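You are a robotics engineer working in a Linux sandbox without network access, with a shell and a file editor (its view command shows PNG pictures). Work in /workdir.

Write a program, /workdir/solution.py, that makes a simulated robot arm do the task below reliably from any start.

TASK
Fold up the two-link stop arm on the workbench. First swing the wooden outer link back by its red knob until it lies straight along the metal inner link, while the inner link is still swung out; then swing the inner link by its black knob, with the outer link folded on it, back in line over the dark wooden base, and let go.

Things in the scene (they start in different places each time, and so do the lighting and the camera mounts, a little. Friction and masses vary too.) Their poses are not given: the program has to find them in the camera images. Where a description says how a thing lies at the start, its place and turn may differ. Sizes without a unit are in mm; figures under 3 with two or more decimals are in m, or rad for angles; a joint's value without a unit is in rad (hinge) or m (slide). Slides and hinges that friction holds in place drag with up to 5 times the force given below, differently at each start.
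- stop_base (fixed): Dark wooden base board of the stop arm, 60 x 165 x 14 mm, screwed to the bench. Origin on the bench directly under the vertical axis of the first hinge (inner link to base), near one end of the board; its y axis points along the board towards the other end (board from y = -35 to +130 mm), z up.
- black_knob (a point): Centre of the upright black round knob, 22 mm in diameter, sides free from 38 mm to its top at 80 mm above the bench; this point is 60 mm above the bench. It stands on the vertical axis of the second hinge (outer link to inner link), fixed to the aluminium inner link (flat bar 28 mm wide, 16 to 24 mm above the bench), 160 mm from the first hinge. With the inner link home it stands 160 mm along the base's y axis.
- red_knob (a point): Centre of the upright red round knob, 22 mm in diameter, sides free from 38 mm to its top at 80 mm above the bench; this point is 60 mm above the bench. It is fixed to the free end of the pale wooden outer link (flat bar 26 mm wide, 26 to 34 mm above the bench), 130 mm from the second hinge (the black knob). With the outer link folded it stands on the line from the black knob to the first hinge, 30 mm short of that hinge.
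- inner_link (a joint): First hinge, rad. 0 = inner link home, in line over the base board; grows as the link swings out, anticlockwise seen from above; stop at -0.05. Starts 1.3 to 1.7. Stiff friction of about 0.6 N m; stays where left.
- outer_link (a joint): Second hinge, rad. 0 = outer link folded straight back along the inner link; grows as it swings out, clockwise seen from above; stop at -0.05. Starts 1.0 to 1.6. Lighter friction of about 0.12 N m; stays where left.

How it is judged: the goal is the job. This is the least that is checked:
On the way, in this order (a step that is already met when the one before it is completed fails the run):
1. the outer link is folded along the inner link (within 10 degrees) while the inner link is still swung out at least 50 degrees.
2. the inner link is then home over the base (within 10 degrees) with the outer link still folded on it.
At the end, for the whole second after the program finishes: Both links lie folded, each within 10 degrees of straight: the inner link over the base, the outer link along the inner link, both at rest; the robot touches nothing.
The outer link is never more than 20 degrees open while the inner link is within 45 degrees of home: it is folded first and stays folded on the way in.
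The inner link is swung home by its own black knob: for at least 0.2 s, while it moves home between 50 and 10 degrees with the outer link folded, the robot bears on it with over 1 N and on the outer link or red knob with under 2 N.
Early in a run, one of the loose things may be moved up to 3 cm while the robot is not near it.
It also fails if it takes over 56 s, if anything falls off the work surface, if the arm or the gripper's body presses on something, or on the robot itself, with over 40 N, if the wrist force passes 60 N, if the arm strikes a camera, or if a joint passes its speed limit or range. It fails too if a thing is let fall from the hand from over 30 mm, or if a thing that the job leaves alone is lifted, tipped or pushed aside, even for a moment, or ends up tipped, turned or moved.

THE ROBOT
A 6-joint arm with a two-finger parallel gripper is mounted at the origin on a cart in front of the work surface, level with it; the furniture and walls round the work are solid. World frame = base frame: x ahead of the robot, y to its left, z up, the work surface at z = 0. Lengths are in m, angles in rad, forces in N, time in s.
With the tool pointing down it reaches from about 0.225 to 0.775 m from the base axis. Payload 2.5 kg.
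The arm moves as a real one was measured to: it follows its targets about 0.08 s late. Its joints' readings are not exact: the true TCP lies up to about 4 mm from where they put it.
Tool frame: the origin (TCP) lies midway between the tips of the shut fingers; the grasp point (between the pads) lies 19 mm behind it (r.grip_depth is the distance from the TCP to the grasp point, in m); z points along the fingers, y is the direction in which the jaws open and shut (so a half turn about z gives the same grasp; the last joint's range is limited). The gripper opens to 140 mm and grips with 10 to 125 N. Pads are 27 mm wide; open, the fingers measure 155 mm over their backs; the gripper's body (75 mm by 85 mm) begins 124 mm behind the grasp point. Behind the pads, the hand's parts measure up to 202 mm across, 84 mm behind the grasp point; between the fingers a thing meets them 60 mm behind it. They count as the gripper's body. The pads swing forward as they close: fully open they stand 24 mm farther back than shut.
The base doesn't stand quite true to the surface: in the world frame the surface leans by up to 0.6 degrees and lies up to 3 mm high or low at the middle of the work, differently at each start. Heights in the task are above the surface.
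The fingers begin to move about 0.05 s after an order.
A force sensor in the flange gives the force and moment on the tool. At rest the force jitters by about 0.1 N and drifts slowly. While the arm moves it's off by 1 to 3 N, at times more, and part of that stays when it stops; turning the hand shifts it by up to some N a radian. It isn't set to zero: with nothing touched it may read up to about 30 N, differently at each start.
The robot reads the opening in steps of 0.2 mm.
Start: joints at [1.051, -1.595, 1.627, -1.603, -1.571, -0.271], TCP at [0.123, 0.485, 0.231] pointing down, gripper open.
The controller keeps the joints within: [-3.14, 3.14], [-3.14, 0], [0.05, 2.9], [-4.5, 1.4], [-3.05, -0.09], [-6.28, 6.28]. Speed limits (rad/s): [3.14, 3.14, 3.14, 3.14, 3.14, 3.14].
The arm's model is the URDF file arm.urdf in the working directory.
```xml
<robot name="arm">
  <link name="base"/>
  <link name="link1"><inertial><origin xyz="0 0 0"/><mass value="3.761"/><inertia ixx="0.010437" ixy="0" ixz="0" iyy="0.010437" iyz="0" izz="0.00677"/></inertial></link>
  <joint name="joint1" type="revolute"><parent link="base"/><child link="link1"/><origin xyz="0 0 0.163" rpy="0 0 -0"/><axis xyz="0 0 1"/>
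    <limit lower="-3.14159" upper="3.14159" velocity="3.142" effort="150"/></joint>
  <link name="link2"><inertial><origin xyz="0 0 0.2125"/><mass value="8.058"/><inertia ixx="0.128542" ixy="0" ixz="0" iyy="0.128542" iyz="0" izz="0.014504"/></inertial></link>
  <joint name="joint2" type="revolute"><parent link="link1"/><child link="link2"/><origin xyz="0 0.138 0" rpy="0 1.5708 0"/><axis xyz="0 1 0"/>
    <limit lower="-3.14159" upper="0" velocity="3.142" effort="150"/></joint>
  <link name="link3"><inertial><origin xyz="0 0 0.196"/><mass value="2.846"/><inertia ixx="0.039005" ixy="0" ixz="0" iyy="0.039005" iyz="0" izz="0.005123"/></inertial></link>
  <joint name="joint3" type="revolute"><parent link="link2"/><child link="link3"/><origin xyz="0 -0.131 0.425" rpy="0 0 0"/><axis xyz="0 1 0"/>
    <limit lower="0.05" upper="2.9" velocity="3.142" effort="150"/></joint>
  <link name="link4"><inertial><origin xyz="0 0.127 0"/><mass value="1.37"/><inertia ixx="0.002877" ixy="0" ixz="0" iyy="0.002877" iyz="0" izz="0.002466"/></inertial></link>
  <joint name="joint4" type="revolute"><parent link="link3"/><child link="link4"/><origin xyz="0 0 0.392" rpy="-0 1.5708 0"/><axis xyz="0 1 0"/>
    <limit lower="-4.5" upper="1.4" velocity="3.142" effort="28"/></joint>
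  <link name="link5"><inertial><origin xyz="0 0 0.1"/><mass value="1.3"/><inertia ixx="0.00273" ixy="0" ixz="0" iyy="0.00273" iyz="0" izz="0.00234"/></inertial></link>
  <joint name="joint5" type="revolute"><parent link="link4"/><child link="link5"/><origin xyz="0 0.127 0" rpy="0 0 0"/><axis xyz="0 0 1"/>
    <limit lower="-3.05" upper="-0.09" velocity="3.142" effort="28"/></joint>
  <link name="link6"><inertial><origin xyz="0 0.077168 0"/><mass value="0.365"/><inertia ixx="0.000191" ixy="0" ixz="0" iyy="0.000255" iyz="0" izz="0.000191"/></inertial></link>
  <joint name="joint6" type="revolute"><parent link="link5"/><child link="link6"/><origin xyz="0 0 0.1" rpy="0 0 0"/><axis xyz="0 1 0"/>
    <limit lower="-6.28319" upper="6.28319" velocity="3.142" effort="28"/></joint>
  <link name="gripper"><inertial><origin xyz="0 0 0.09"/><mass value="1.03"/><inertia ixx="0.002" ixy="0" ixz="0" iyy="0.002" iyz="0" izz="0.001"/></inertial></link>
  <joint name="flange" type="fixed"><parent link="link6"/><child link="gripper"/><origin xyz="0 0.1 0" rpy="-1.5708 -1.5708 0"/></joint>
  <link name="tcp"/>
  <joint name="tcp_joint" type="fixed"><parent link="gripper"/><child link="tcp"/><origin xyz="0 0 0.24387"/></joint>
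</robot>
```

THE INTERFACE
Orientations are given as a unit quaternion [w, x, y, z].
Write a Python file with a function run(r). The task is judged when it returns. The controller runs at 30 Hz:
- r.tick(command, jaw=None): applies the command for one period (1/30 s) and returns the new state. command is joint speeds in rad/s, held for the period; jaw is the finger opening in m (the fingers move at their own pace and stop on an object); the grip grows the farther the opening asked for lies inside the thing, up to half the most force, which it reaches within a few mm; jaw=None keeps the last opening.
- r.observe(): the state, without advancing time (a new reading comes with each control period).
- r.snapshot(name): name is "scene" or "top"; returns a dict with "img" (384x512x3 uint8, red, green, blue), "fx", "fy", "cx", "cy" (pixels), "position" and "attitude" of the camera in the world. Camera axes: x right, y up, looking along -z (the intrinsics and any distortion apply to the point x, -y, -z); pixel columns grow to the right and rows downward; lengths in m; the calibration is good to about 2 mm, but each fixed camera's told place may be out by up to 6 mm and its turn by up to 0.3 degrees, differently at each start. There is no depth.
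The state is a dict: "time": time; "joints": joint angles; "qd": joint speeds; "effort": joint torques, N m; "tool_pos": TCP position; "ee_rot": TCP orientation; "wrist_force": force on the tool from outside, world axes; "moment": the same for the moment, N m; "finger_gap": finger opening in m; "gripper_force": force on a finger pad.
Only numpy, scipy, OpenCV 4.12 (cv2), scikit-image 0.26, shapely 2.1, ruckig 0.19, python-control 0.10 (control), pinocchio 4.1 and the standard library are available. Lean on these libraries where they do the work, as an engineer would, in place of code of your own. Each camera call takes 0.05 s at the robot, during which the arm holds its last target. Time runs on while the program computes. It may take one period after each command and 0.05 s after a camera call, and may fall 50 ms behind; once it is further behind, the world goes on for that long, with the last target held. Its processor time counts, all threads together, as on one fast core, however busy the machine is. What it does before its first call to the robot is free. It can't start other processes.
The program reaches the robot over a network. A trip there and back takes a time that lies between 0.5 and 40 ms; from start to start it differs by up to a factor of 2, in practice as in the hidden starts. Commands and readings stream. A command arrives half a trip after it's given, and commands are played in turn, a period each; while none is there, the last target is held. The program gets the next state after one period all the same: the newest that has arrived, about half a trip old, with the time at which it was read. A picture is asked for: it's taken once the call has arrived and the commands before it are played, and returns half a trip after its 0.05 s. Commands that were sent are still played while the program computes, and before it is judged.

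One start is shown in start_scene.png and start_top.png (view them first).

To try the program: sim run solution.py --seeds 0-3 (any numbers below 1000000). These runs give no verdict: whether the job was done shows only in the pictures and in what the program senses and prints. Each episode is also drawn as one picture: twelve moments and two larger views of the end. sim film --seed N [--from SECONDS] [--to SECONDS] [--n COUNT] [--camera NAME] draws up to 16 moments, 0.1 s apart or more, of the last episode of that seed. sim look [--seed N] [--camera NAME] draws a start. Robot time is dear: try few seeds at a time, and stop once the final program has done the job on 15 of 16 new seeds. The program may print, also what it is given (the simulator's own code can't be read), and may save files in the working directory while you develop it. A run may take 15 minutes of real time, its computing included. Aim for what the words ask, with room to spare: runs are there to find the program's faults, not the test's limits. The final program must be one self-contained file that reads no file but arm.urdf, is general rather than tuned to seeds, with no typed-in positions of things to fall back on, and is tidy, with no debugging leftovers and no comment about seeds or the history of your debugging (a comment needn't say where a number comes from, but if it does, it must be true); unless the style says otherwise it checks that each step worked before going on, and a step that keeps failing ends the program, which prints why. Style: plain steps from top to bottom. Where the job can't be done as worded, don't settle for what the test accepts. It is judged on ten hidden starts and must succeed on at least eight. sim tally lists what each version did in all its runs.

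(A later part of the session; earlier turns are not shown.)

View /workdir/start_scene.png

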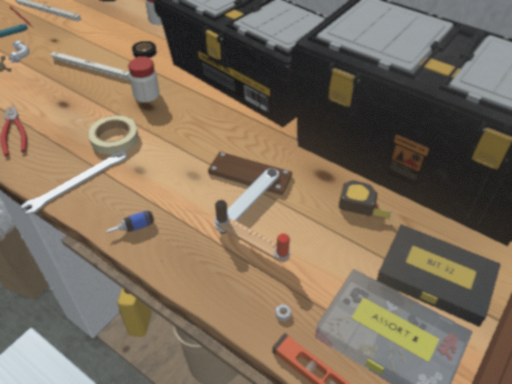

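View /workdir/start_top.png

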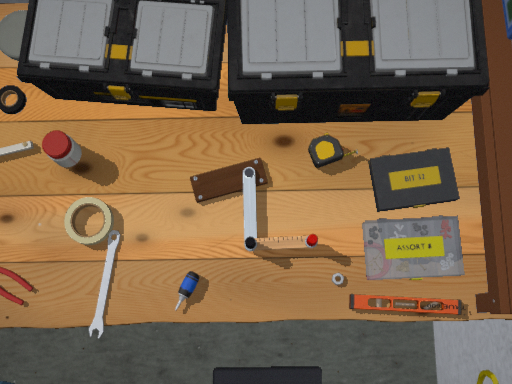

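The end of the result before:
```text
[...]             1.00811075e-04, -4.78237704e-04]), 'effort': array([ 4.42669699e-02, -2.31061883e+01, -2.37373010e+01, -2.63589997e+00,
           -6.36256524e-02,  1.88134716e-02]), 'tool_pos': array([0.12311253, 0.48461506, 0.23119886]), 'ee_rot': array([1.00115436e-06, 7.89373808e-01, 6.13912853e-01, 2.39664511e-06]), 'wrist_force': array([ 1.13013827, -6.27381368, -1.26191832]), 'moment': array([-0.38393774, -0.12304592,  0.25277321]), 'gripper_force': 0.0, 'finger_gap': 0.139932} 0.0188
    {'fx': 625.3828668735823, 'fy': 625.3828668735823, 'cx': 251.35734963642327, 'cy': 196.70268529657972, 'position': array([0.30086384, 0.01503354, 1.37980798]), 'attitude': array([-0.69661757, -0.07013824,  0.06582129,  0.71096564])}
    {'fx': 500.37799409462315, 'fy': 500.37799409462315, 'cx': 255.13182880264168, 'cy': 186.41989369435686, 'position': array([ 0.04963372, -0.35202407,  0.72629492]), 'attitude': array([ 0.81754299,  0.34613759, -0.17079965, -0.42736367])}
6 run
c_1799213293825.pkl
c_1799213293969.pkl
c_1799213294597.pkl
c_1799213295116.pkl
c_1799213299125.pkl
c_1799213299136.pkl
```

```bash
cd /workdir; cat > viewc.py <<'E'
import pickle,glob,cv2,numpy as np
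fs=sorted(glob.glob('data/c_*.pkl'))
for n,(x,y) in (("top",(170,130)),("scene",(180,130))):
    ims=[cv2.resize(pickle.load(open(f,'rb'))[n]['img'][y:y+170,x:x+170,::-1],None,fx=3.5,fy=3.5,interpolation=cv2.INTER_CUBIC) for f in fs]
    cv2.imwrite(f'pics/z_{n}.png',np.vstack([np.hstack(ims[:3]),np.hstack(ims[3:6])]))
E
python3 viewc.py; ls pics
```

View /workdir/pics/z_top.png

View /workdir/pics/z_scene.png

```text
look_1.png
look_2.png
look_3.png
z_scene.png
z_top.png
```

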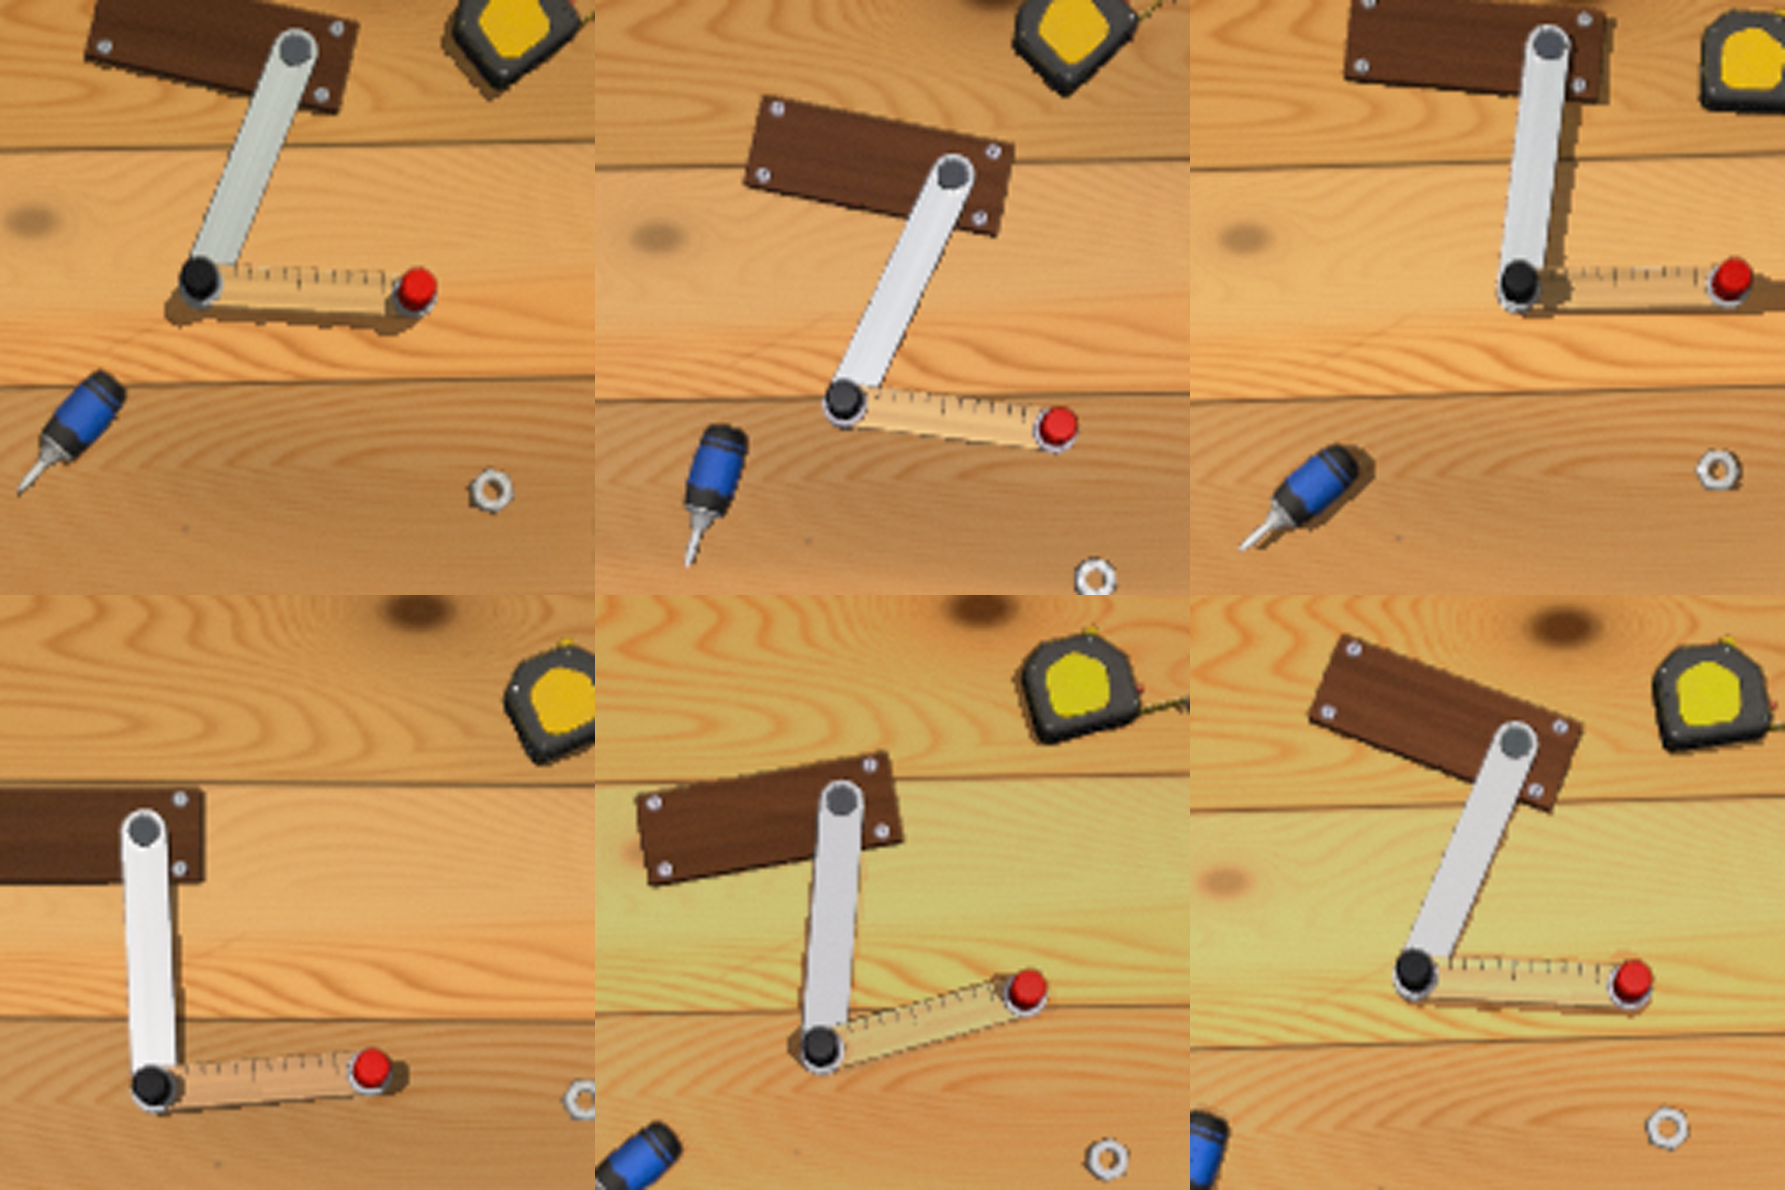

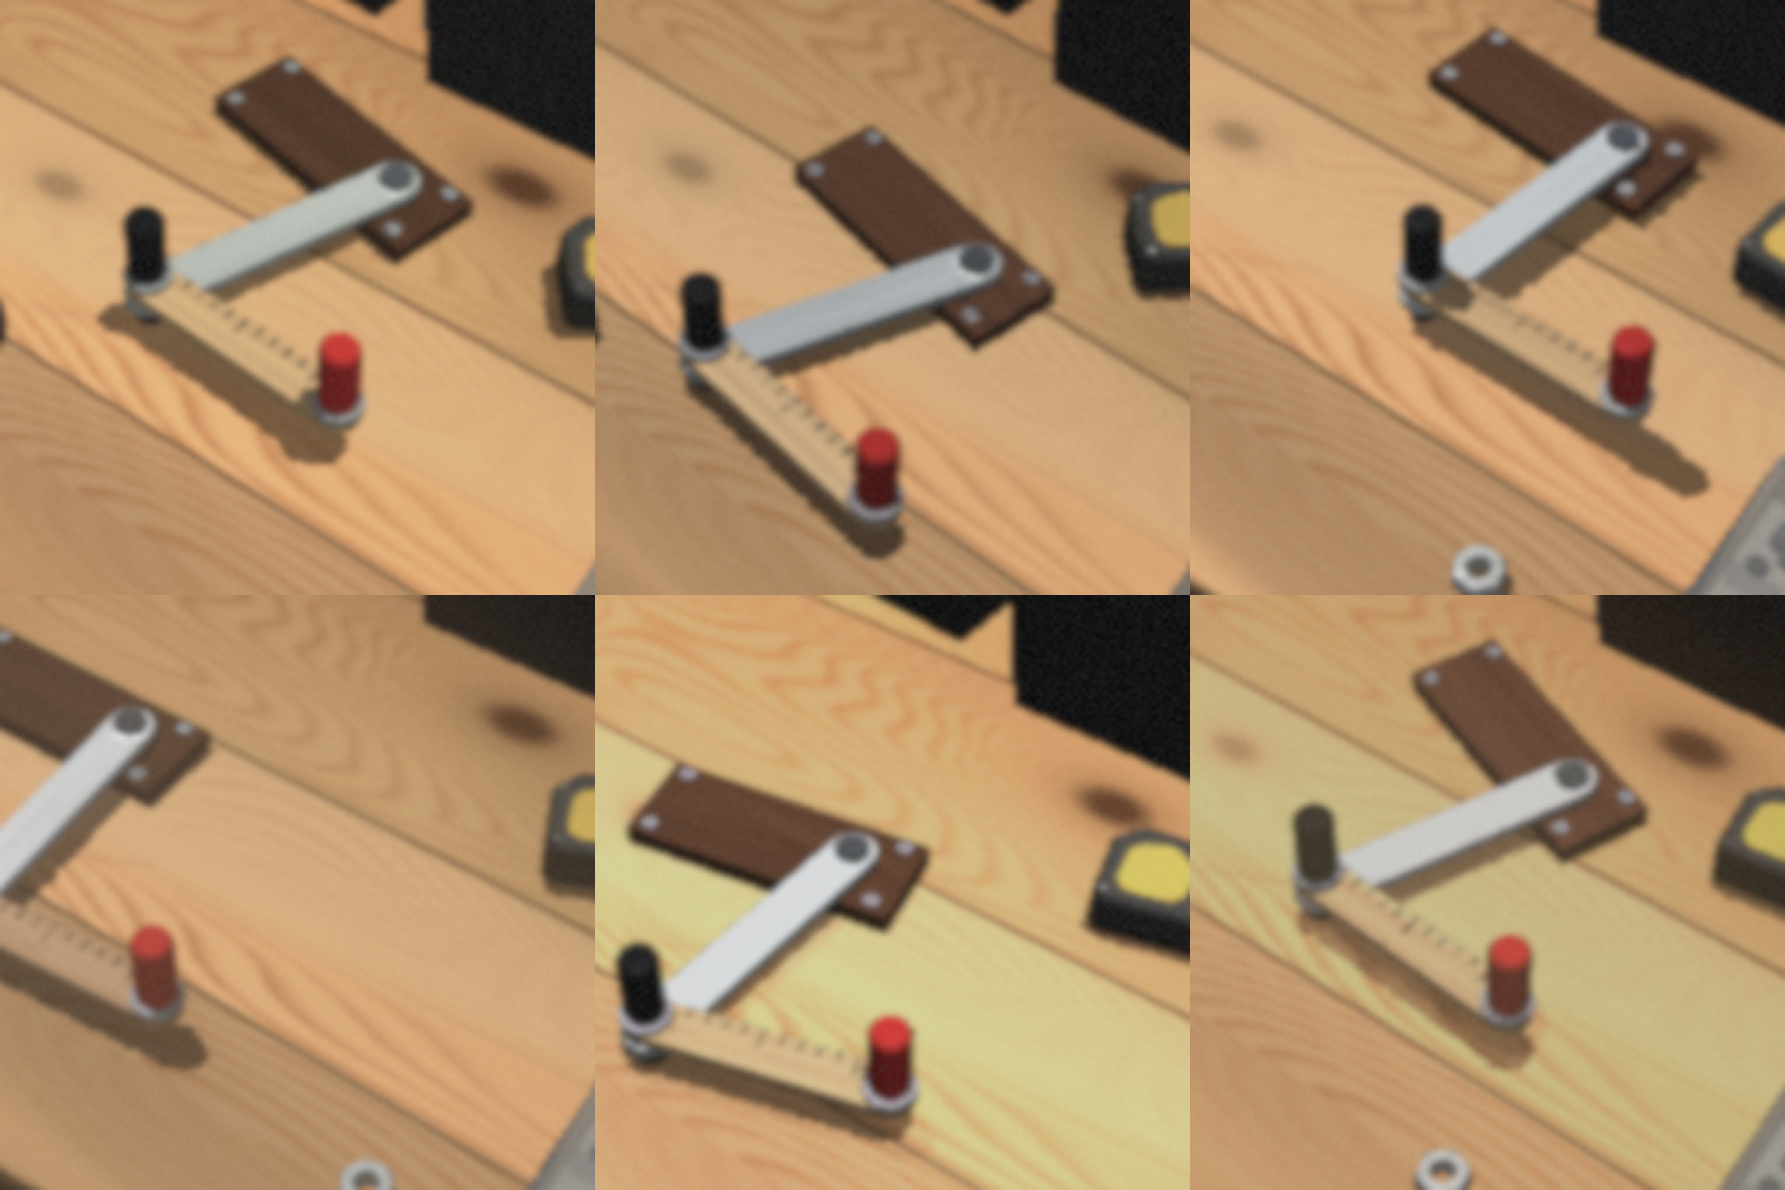

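```bash
cd /workdir; cat > geo.py <<'E'
import pickle,glob,cv2,numpy as np
from scipy.spatial.transform import Rotation as Ro
def R(c): return Ro.from_quat(np.roll(c['attitude'],-1)).as_matrix()
def proj(c,P):
    p=(np.asarray(P)-c['position'])@R(c)
    return np.stack([c['cx']+c['fx']*p[...,0]/-p[...,2],c['cy']+c['fy']*p[...,1]/p[...,2]],-1)
def ray(c,uv): 
    d=R(c)@np.array([(uv[0]-c['cx'])/c['fx'],-(uv[1]-c['cy'])/c['fy'],-1]);return d/np.linalg.norm(d)
def onz(c,uv,z):
    d=ray(c,uv);return c['position']+d*(z-c['position'][2])/d[2]
def tri(a,ua,b,ub):
    A=np.zeros((3,3));B=np.zeros(3)
    for c,u in((a,ua),(b,ub)):
        d=ray(c,u);M=np.eye(3)-np.outer(d,d);A+=M;B+=M@c['position']
    return np.linalg.solve(A,B)
fs=sorted(glob.glob('data/c_*.pkl'));D=[pickle.load(open(f,'rb')) for f in fs]
if __name__=="__main__":
    d=D[3]
    print('latch',tri(d['top'],(286,102),d['scene'],(341,88)),tri(d['top'],(426,99),d['scene'],(491,148)),tri(d['top'],(118,92),d['scene'],(214,44)))
    print('lid yellow',tri(d['top'],(357,48),d['scene'],(439,67)),tri(d['top'],(119,52),d['scene'],(234,14)))
    print('bottom corners',onz(d['scene'],(298,143),0),onz(d['top'],(241,122),0),onz(d['scene'],(283,127),0),onz(d['scene'],(174,63),0))
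    print('jar',tri(d['top'],(57,144),d['scene'],(141,65)))
    ims=[]
    for d in D:
        X,Y=np.meshgrid(np.arange(1.0,0.25,-0.0015),np.arange(0.45,-0.45,-0.0015),indexing='ij')
        uv=proj(d['top'],np.stack([X,Y,X*0+0.02],-1)).astype('f4')
        im=cv2.remap(d['top']['img'][...,::-1],uv[...,0],uv[...,1],cv2.INTER_LINEAR)
        for x in np.arange(.3,1,.1):
            v=int((1-x)/.0015);cv2.line(im,(0,v),(600,v),(255,255,0),1);cv2.putText(im,'%.1f'%x,(0,v),0,.5,(255,255,255))
        cv2.line(im,(300,0),(300,500),(255,255,0),1)
        ims.append(im)
    cv2.imwrite('pics/rect.png',np.vstack([np.hstack(ims[:3]),np.hstack(ims[3:6])]))
E
python3 geo.py
```

View /workdir/pics/rect.png

```text
latch [ 0.74176122 -0.03781548  0.17867966] [ 0.74999389 -0.31647442  0.16662136] [0.77969266 0.30389214 0.13881555]
lid yellow [ 0.83672004 -0.17549553  0.22125575] [0.84729649 0.29557539 0.18290422]
bottom corners [0.74773813 0.04446426 0.        ] [0.75195777 0.06052555 0.        ] [0.77442734 0.10158918 0.        ] [0.83155222 0.48568647 0.        ]
jar [0.68008337 0.44143255 0.09020212]
```

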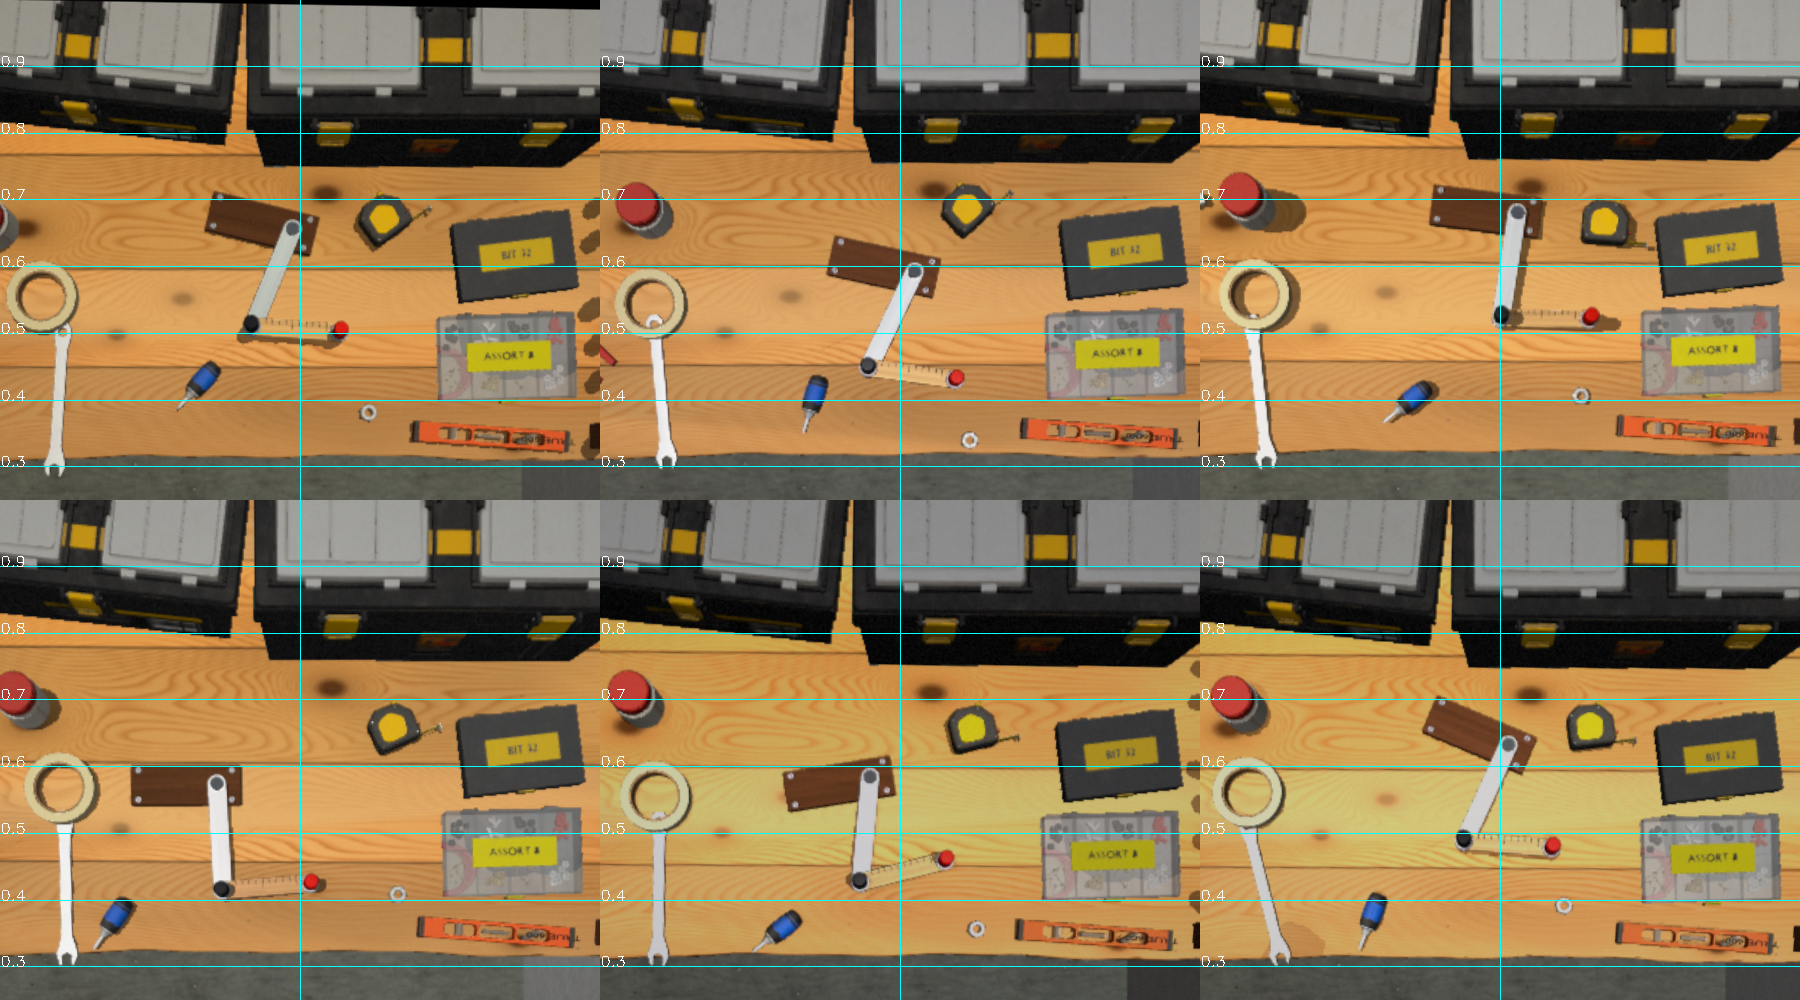

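```bash
cd /workdir; cat > solution.py <<'E'
"""Fold the two-link stop arm: the outer link by its red knob, then the inner link by its black knob.

The top camera gives the shape of the linkage. Light touches on the knobs take out the offset
between camera and arm. Each link is then swung along its arc with the hand turning with it,
and a new picture checks the result.
"""
from dataclasses import dataclass

import cv2
import numpy as np
import pinocchio as pin
from ruckig import InputParameter, Ruckig, Synchronization, Trajectory
from scipy.ndimage import map_coordinates
from scipy.spatial.transform import Rotation
from skimage.feature import peak_local_max

# The stop arm (m).
INNER_LENGTH, OUTER_LENGTH = 0.160, 0.130
KNOB_DIAMETER, KNOB_Z = 0.022, 0.060
BAR_HALF_WIDTH, BAR_Z = 0.014, 0.024
BOARD_HALF_WIDTH, BOARD_END, BOARD_Z = 0.030, 0.130, 0.014

# The hand.
DT = 1 / 30
GRASP_Z, HOVER_Z = 0.069, 0.140      # heights of the grasp point
JAW_OPEN = 0.066
JAW_LIGHT, JAW_FIRM = 0.0205, 0.012
LEAN = np.radians(15)                # keeps the hand off what stands behind the base
TOUCH_FORCE, BUMP_FORCE = 0.6, 12.0

# The job.
TOLERANCE = np.radians(5)
ATTEMPTS = 3
TIME_LIMIT, ATTEMPT_TIME = 56.0, 14.0


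class Failure(Exception):
    """A step did not work."""


def unit(angle):
    return np.stack([np.cos(angle), np.sin(angle)], axis=-1)


def heading(vector):
    return np.arctan2(vector[1], vector[0])


def wrap(angle):
    return (angle + np.pi) % (2 * np.pi) - np.pi


def grid(xs, ys):
    return np.stack(np.meshgrid(xs, ys, indexing="ij"), axis=-1)


# ---------------------------------------------------------------- seeing

@dataclass
class Linkage:
    """The stop arm seen from above, in the camera's idea of world x and y."""
    hinge: np.ndarray
    home: float          # heading of the base board
    black: np.ndarray
    red: np.ndarray

    @property
    def inner(self):
        return wrap(heading(self.black - self.hinge) - self.home)

    @property
    def outer(self):
        return wrap(heading(self.hinge - self.black) - heading(self.red - self.black))


class Picture:
    """A top picture as colour features that can be read off at points in the world."""

    def __init__(self, shot):
        self.shot = shot
        self.rotation = Rotation.from_quat(np.roll(shot["attitude"], -1)).as_matrix()
        red, green, blue = np.moveaxis(shot["img"].astype(float), -1, 0)
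        value = np.max([red, green, blue], axis=0)
        bench = np.percentile(value, 75)
        self.red = np.clip((red - 2 * green + blue) / (value + 20), 0, 1)
        self.black = np.clip(1 - 2 * value / bench, 0, 1)
        self.metal = np.min([red, green, blue], axis=0) / (value + 20)
        self.dark = 1 - green / bench

    def read(self, feature, xy, z):
        world = np.concatenate([xy, np.full(xy.shape[:-1] + (1,), z)], axis=-1)
        x, y, z = np.moveaxis((world - self.shot["position"]) @ self.rotation, -1, 0)
        rows = self.shot["cy"] + self.shot["fy"] * y / z
        columns = self.shot["cx"] - self.shot["fx"] * x / z
        return map_coordinates(feature, [rows, columns], order=1)

    def knobs(self, feature, count):
        """The knob-sized spots of a feature within the arm's reach, as (score, xy)."""
        step = 0.002
        points = grid(np.arange(0.2, 0.8, step), np.arange(-0.6, 0.6, step))
        radius = np.linalg.norm(grid(*[np.arange(-11, 12) * step] * 2), axis=-1)
        disc, ring = radius < 0.010, (radius > 0.016) & (radius < 0.022)
        score = cv2.filter2D(self.read(feature, points, KNOB_Z), -1, disc / disc.sum() - ring / ring.sum())
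        peaks = peak_local_max(score, min_distance=8, threshold_abs=0.15, num_peaks=count)
        return [(score[i, j], self.centroid(feature, points[i, j])) for i, j in peaks]

    def centroid(self, feature, near):
        offsets = grid(*[np.arange(-18, 19) * 0.001] * 2)
        offsets = offsets[np.linalg.norm(offsets, axis=-1) < 0.018]
        values = self.read(feature, near + offsets, KNOB_Z)
        return near + offsets[values > 0.5 * np.percentile(values, 90)].mean(axis=0)

    def strip(self, feature, origin, span, half_width, z):
        """The heading in which a strip of a feature runs from origin, and its weaker edge's contrast."""
        angles = np.radians(np.arange(0, 360, 0.5))
        along, across = unit(angles)[:, None, None], unit(angles + np.pi / 2)[:, None, None]
        spine = origin + along * np.linspace(*span, 16)[:, None, None]

        def band(side, inset):
            distances = side * (half_width + inset * np.array([0.001, 0.003, 0.005]))
            return self.read(feature, spine + across * distances[:, None], z).mean(axis=(1, 2))

        edges = np.array([band(side, -1) - band(side, 1) for side in (-1, 1)])
        best = np.argmax(edges.sum(axis=0) + edges.min(axis=0))
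        return angles[best], edges[:, best].min()


def find_linkage(picture, known=None):
    """Find both knobs and, unless it is known from an earlier look, the base."""
    reds, blacks = picture.knobs(picture.red, 6), picture.knobs(picture.black, 20)
    pairs = [(red_score + black_score, black, red)
             for red_score, red in reds for black_score, black in blacks
             if abs(np.linalg.norm(red - black) - OUTER_LENGTH) < 0.008]
    for _, black, red in sorted(pairs, key=lambda pair: -pair[0]):
        if known is not None:
            if abs(np.linalg.norm(black - known.hinge) - INNER_LENGTH) < 0.008:
                return Linkage(known.hinge, known.home, black, red)
            continue
        to_hinge, bar = picture.strip(picture.metal, black, (0.04, INNER_LENGTH), BAR_HALF_WIDTH, BAR_Z)
        hinge = black + INNER_LENGTH * unit(to_hinge)
        home, board = picture.strip(picture.dark, hinge, (0.035, BOARD_END - 0.005), BOARD_HALF_WIDTH, BOARD_Z)
        if bar > 0.08 and board > 0.05:
            return Linkage(hinge, home, black, red)
    return None


# ---------------------------------------------------------------- moving

def profile(start, end, speed, acceleration):
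    """A smooth rest-to-rest move, one sample per control period."""
    start, end = np.atleast_1d(start), np.atleast_1d(end)
    count = len(start)
    request, trajectory = InputParameter(count), Trajectory(count)
    request.current_position, request.target_position = start.tolist(), end.tolist()
    request.max_velocity = [speed] * count
    request.max_acceleration = [acceleration] * count
    request.max_jerk = [6 * acceleration] * count
    request.synchronization = Synchronization.Phase
    Ruckig(count).calculate(request, trajectory)
    times = np.minimum(np.arange(DT, trajectory.duration + DT, DT), trajectory.duration)
    return [np.array(trajectory.at_time(time)[0]) for time in times]


class Arm:
    """Steers the grasp point. A pose is [x, y, z, heading of the jaw axis, lean about the jaw axis]."""

    def __init__(self, r):
        self.model = pin.buildModelFromUrdf("arm.urdf")
        self.data = self.model.createData()
        self.tcp = self.model.getFrameId("tcp")
        self.r = r
        self.state = r.observe()
        self.joints = np.array(self.state["joints"])
        self.parked = self.joints.copy()
        self.pose = None
        self.zero = np.zeros(3)

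    @property
    def force(self):
        return self.state["wrist_force"] - self.zero

    def solve(self, pose, joints):
        jaw = np.append(unit(pose[3]), 0)
        fingers = Rotation.from_rotvec(pose[4] * jaw).apply([0, 0, -1])
        goal = pin.SE3(np.column_stack([np.cross(jaw, fingers), jaw, fingers]),
                       pose[:3] + self.r.grip_depth * fingers)
        for _ in range(100):
            pin.framesForwardKinematics(self.model, self.data, joints)
            now = self.data.oMf[self.tcp]
            error = np.append(goal.translation - now.translation, pin.log3(goal.rotation @ now.rotation.T))
            if np.linalg.norm(error) < 1e-5:
                return joints
            jacobian = pin.computeFrameJacobian(self.model, self.data, joints, self.tcp, pin.LOCAL_WORLD_ALIGNED)
            change = np.linalg.solve(jacobian, error)
            joints = joints + change * min(1, 0.2 / np.abs(change).max())
        raise Failure(f"the point {pose[:3].round(3)} is out of reach")

    def command(self, joints, jaw=None):
        self.state = self.r.tick((joints - self.joints) / DT, jaw=jaw)
        self.joints = joints

    def step(self, pose):
        self.command(self.solve(pose, self.joints))
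        self.pose = pose

    def wait(self, seconds, jaw=None):
        for _ in range(round(seconds / DT)):
            self.command(self.joints, jaw)

    def tare(self):
        self.wait(0.2)
        readings = []
        for _ in range(4):
            self.wait(DT)
            readings.append(self.state["wrist_force"])
        self.zero = np.mean(readings, axis=0)

    def travel(self, joints, jaw=None):
        for sample in profile(self.joints, joints, 1.4, 3.0):
            self.command(sample, jaw)

    def hover(self, xy, jaw_heading, lean):
        self.pose = np.array([*xy, HOVER_Z, jaw_heading, lean])
        self.travel(self.solve(self.pose, self.joints), JAW_OPEN)

    def shift(self, x=0.0, y=0.0, z=0.0, turn=0.0, force_limit=np.inf):
        """Move in a straight line, and turn, by the given amounts."""
        scale = np.array([1, 1, 1, 0.075, 1])
        start = self.pose * scale
        for sample in profile(start, start + np.array([x, y, z, turn, 0]) * scale, 0.15, 0.5):
            self.step(sample / scale)
            if np.linalg.norm(self.force) > force_limit:
                raise Failure("the hand ran into something")

    def lower(self):
        self.tare()
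        self.shift(z=GRASP_Z - self.pose[2], force_limit=BUMP_FORCE)

    def centre_jaws(self):
        """Close slowly until a pad touches the knob, then centre the jaws on it. Returns the move made."""
        axis = unit(self.pose[3])
        self.tare()
        opening = self.state["finger_gap"]
        while abs(push := self.force[:2] @ axis) < TOUCH_FORCE and self.state["gripper_force"] < 2.0:
            if self.state["finger_gap"] < KNOB_DIAMETER - 0.008:
                raise Failure("there is no knob between the fingers")
            opening -= (0.08 if opening > 0.050 else 0.025) * DT
            self.wait(DT, jaw=max(opening, 0.0))
            log(self, "touch")
        move = -np.sign(push) * max(self.state["finger_gap"] - KNOB_DIAMETER, 0) / 2 * -axis
        print("touch", self.state["time"], self.state["finger_gap"], push, self.state["gripper_force"], (move * 1000).round(1))
        self.wait(DT, jaw=self.state["finger_gap"] + 0.006)
        self.shift(*move)
        return move

    def grip(self, jaw):
        for _ in range(15):
            self.wait(DT, jaw)
            log(self, "grip")
        print("grip", self.state["time"], self.state["finger_gap"], self.state["gripper_force"], self.force.round(1))
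        if abs(self.state["finger_gap"] - KNOB_DIAMETER) > 0.004 or self.state["gripper_force"] < 3.0:
            raise Failure("the fingers did not close on the knob")

    def swing(self, radius, direction, turn, force_limit):
        """Carry the knob round its hinge, giving way to forces along the link.

        direction is the heading from the hinge to the knob; turn is anticlockwise.
        """
        start = self.pose.copy()
        centre = start[:2] - radius * unit(direction)
        for (angle,) in profile(0.0, turn, 0.5, 0.7):
            outward = unit(direction + angle)
            pull = self.force[:2] @ outward
            centre += outward * 0.0004 * (pull - np.clip(pull, -3.0, 3.0)) * DT
            self.step(np.array([*(centre + radius * outward), start[2], start[3] + angle, start[4]]))
            log(self, "swing", direction + angle)
            if np.linalg.norm(self.force) > force_limit:
                raise Failure(f"the link jammed {np.degrees(abs(turn - angle)):.0f} degrees from its goal")
            if self.state["gripper_force"] < 1.0 and self.state["finger_gap"] < KNOB_DIAMETER - 0.001:
                raise Failure("the knob slipped out of the fingers")
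        self.wait(0.2)
        print("swung", self.state["time"], (centre - start[:2] + radius * unit(direction)).round(4), self.force.round(1))

    def withdraw(self):
        """Let go, rise and leave the camera's view of the stop arm."""
        if self.pose is not None:
            self.wait(0.4, jaw=0.050)
            self.shift(z=HOVER_Z - self.pose[2])
        self.travel(self.parked)
        self.pose = None


LOG = []


def log(arm, tag, a=0.0):
    s = arm.state
    LOG.append((tag, s["time"], a, s["finger_gap"], s["gripper_force"], *arm.force, *s["tool_pos"], *arm.pose))


# ---------------------------------------------------------------- the job

def look(r, known=None):
    for _ in range(ATTEMPTS):
        shot = r.snapshot("top")
        LOG.append(("shot", shot))
        linkage = find_linkage(Picture(shot), known)
        if linkage is not None:
            print(f"{r.observe()['time']:.1f} s: inner link {np.degrees(linkage.inner):.1f} degrees, outer link {np.degrees(linkage.outer):.1f} degrees", linkage)
            return linkage
    raise Failure("the stop arm cannot be found in the top picture")


def fold_outer(arm, linkage, offset):
    """Swing the outer link onto the inner link. Adds what the touches find to offset."""
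    direction = heading(linkage.red - linkage.black)
    if offset.any():
        arm.hover(linkage.red + offset, direction + np.pi / 2, 0.0)
        arm.lower()
    else:
        arm.hover(linkage.red, direction, 0.0)
        arm.lower()
        offset += arm.centre_jaws()
        arm.wait(0.2, jaw=JAW_OPEN)
        arm.shift(turn=np.pi / 2)
    offset += arm.centre_jaws()
    arm.grip(JAW_LIGHT)
    arm.swing(OUTER_LENGTH, direction, linkage.outer, force_limit=25.0)


def fold_inner(arm, linkage, offset):
    """Swing the inner link home, with the jaws in line with it and the hand leaning back."""
    direction = heading(linkage.black - linkage.hinge)
    arm.hover(linkage.black + offset, direction + np.pi, LEAN)
    arm.lower()
    offset += arm.centre_jaws()
    arm.grip(JAW_FIRM)
    arm.swing(INNER_LENGTH, direction, -linkage.inner, force_limit=40.0)


def repeat_until_folded(r, arm, linkage, offset, name, fold):
    """Fold one link and check it in a new picture; try again while attempts and time last."""
    for _ in range(ATTEMPTS):
        if r.observe()["time"] > TIME_LIMIT - ATTEMPT_TIME:
            raise Failure(f"no time is left to fold the {name} link")
        try:
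            fold(arm, linkage, offset)
        except Failure as failure:
            print(f"folding the {name} link: {failure}")
        arm.withdraw()
        linkage = look(r, linkage)
        if abs(getattr(linkage, name)) < TOLERANCE:
            return linkage
    raise Failure(f"the {name} link is not folded after {ATTEMPTS} attempts")


def run(r):
    arm = Arm(r)
    offset = np.zeros(2)     # from where the camera sees a thing to where the arm feels it
    try:
        linkage = look(r)
        linkage = repeat_until_folded(r, arm, linkage, offset, "outer", fold_outer)
        linkage = repeat_until_folded(r, arm, linkage, offset, "inner", fold_inner)
        print("Done: both links are folded.")
    except Failure as failure:
        print(f"Stopped: {failure}.")
    import pickle, time
    name = "data/log_%d.pkl" % (time.time() * 1000)
    pickle.dump(LOG, open(name, "wb"))
    print(name)
E
cat > testp.py <<'E'
import time,numpy as np,cv2,sys,glob
from geo import *
import solution as S
shots=[d['top'] for d in D]
ref=D[0]['top']
for f in sorted(glob.glob('tops/*.png')):
    s=dict(D[1]['top']);s['img']=cv2.imread(f)[...,::-1].copy();shots.append(s)
ims=[]
orig=S.Picture.strip
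def st(self,*a):
    o=orig(self,*a);print('%.2f'%o[1],end=' ');return o
S.Picture.strip=st
for s in shots:
    t=time.process_time();P=S.Picture(s);L=S.find_linkage(P);t=time.process_time()-t
    if L is None: print('NONE');ims.append(cv2.resize(s['img'][...,::-1],(300,300)));continue
    sc=[max(a for a,p in P.knobs(f,20) if np.linalg.norm(p-k)<.002) for f,k in((P.red,L.red),(P.black,L.black))]
    print('t%.2f'%t,np.round(sc,2),L.hinge.round(3),np.degrees(L.home).round(1),round(L.inner,2),round(L.outer,2),round(np.linalg.norm(L.red-L.black),4),(L.hinge+.16*S.unit(L.home)).round(3))
    c=proj(s,[*(L.hinge+L.black)/2,.02]).astype(int)-[75,75]
    im=cv2.resize(s['img'][c[1]:c[1]+150,c[0]:c[0]+150,::-1],None,fx=4,fy=4,interpolation=cv2.INTER_CUBIC)
    def px(p,z): return tuple(np.round((proj(s,[*p,z])-c+.5)*4-.5).astype(int))
    for p,z in((L.red,.08),(L.black,.08),(L.hinge,.026)): cv2.circle(im,px(p,z),21,(0,255,0),1)
    u,v=S.unit(L.home),S.unit(L.home+np.pi/2)
    cv2.polylines(im,[np.array([px(L.hinge+a*u+b*v,.014) for a,b in((-.035,-.03),(-.035,.03),(.13,.03),(.13,-.03))])],True,(0,255,0),1)
    ims.append(cv2.resize(im,(300,300),interpolation=cv2.INTER_AREA))
while len(ims)%7: ims.append(ims[0]*0)
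cv2.imwrite('pics/det.png',np.vstack([np.hstack(ims[i:i+7]) for i in range(0,len(ims),7)]))
E
mkdir -p tops; for s in $(seq 10 45); do p=$(sim look --seed $s --camera top | awk '{print $2}'); mv $p tops/$s.png; done; python3 -c "import cv2;print(cv2.imread('tops/10.png').shape)"; python3 testp.py
```

View /workdir/pics/det.png

```text
(384, 512, 3)
0.43 0.27 t0.13 [0.73 0.71] [0.657 0.011] 78.0 1.39 1.24 0.1302 [0.69  0.168]
0.43 0.33 t0.12 [0.68 0.37] [ 0.592 -0.021] 78.0 1.34 1.26 0.1287 [0.625 0.136]
0.46 0.30 t0.11 [0.75 0.68] [ 0.68  -0.024] 83.0 1.55 1.44 0.1294 [0.699 0.135]
0.45 0.17 t0.11 [0.73 0.61] [0.573 0.126] 91.0 1.62 1.55 0.1298 [0.57  0.286]
0.43 0.34 t0.11 [0.68 0.52] [0.585 0.046] 100.0 1.31 1.23 0.1299 [0.557 0.204]
0.40 0.31 t0.11 [0.69 0.65] [ 0.633 -0.012] 68.5 1.52 1.22 0.1295 [0.692 0.137]
0.01 -0.02 NONE
0.46 0.21 t0.11 [0.74 0.73] [0.658 0.057] 93.0 1.33 1.55 0.131 [0.649 0.217]
0.42 0.26 t0.11 [0.69 0.64] [0.65  0.156] 93.0 1.4 1.13 0.1289 [0.642 0.315]
0.45 0.19 t0.08 [0.57 0.26] [0.718 0.121] 108.0 1.34 1.55 0.1322 [0.668 0.273]
0.44 0.40 t0.08 [0.76 0.59] [0.541 0.122] 115.5 1.54 1.34 0.1317 [0.472 0.266]
-0.01 -0.02 NONE
0.43 0.24 t0.09 [0.71 0.66] [0.666 0.036] 72.5 1.51 1.01 0.1291 [0.714 0.188]
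0.44 0.17 t0.09 [0.57 0.26] [0.614 0.034] 94.5 1.42 1.22 0.134 [0.602 0.193]
0.44 0.32 t0.09 [0.71 0.64] [0.6   0.122] 102.5 1.65 1.34 0.128 [0.565 0.279]
NONE
0.44 0.38 t0.09 [0.54 0.65] [0.572 0.026] 83.5 1.47 1.05 0.1312 [0.59  0.185]
NONE
0.45 0.32 t0.09 [0.7  0.62] [0.634 0.023] 97.0 1.46 1.59 0.1287 [0.614 0.182]
0.45 0.24 t0.09 [0.75 0.74] [0.704 0.14 ] 85.5 1.55 1.53 0.1288 [0.717 0.3  ]
0.39 0.29 t0.08 [0.67 0.61] [0.683 0.115] 107.0 1.54 1.33 0.1323 [0.637 0.268]
0.43 0.16 t0.08 [0.55 0.29] [0.687 0.11 ] 111.5 1.3 1.12 0.1307 [0.629 0.259]
0.41 0.41 t0.09 [0.62 0.3 ] [0.566 0.101] 114.0 1.6 1.33 0.1303 [0.501 0.247]
0.42 0.37 t0.10 [0.74 0.65] [0.597 0.131] 112.0 1.66 1.47 0.1289 [0.537 0.279]
0.43 0.24 t0.09 [0.73 0.67] [0.671 0.111] 73.0 1.3 1.19 0.1313 [0.718 0.264]
0.46 0.37 t0.09 [0.75 0.64] [0.541 0.016] 71.5 1.34 1.01 0.1302 [0.592 0.168]
0.40 0.35 t0.09 [0.65 0.42] [0.624 0.153] 123.5 1.6 1.52 0.1301 [0.536 0.286]
0.40 0.33 t0.09 [0.6  0.49] [0.624 0.052] 110.5 1.56 0.99 0.1346 [0.568 0.202]
0.35 0.35 t0.09 [0.7  0.63] [0.61  0.048] 101.5 1.57 1.59 0.1299 [0.578 0.205]
0.40 0.30 t0.10 [0.75 0.73] [0.634 0.093] 103.5 1.49 1.2 0.1301 [0.597 0.248]
NONE
NONE
0.40 0.28 t0.09 [0.56 0.39] [0.596 0.064] 87.0 1.54 1.3 0.1314 [0.604 0.223]
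0.43 0.34 t0.10 [0.69 0.6 ] [0.561 0.093] 99.5 1.42 1.28 0.1294 [0.534 0.251]
0.38 0.24 t0.08 [0.56 0.41] [0.624 0.086] 86.0 1.67 1.02 0.1331 [0.635 0.246]
0.43 0.30 t0.09 [0.71 0.65] [ 0.692 -0.024] 95.0 1.51 1.46 0.1302 [0.678 0.135]
0.42 0.26 t0.09 [0.58 0.32] [ 0.647 -0.024] 74.5 1.57 1.55 0.1315 [0.69 0.13]
0.44 0.25 t0.08 [0.49 0.52] [0.64  0.157] 90.5 1.62 1.19 0.1311 [0.639 0.317]
0.39 0.23 t0.10 [0.5  0.25] [0.577 0.046] 100.5 1.31 1.57 0.1316 [0.548 0.204]
0.45 0.28 t0.08 [0.72 0.57] [0.65  0.069] 98.0 1.54 1.14 0.1301 [0.628 0.227]
0.44 0.18 t0.09 [0.73 0.74] [0.631 0.05 ] 97.0 1.34 1.5 0.1306 [0.611 0.209]
0.45 0.22 t0.08 [0.75 0.72] [0.587 0.143] 100.5 1.49 1.47 0.1299 [0.558 0.3  ]
```

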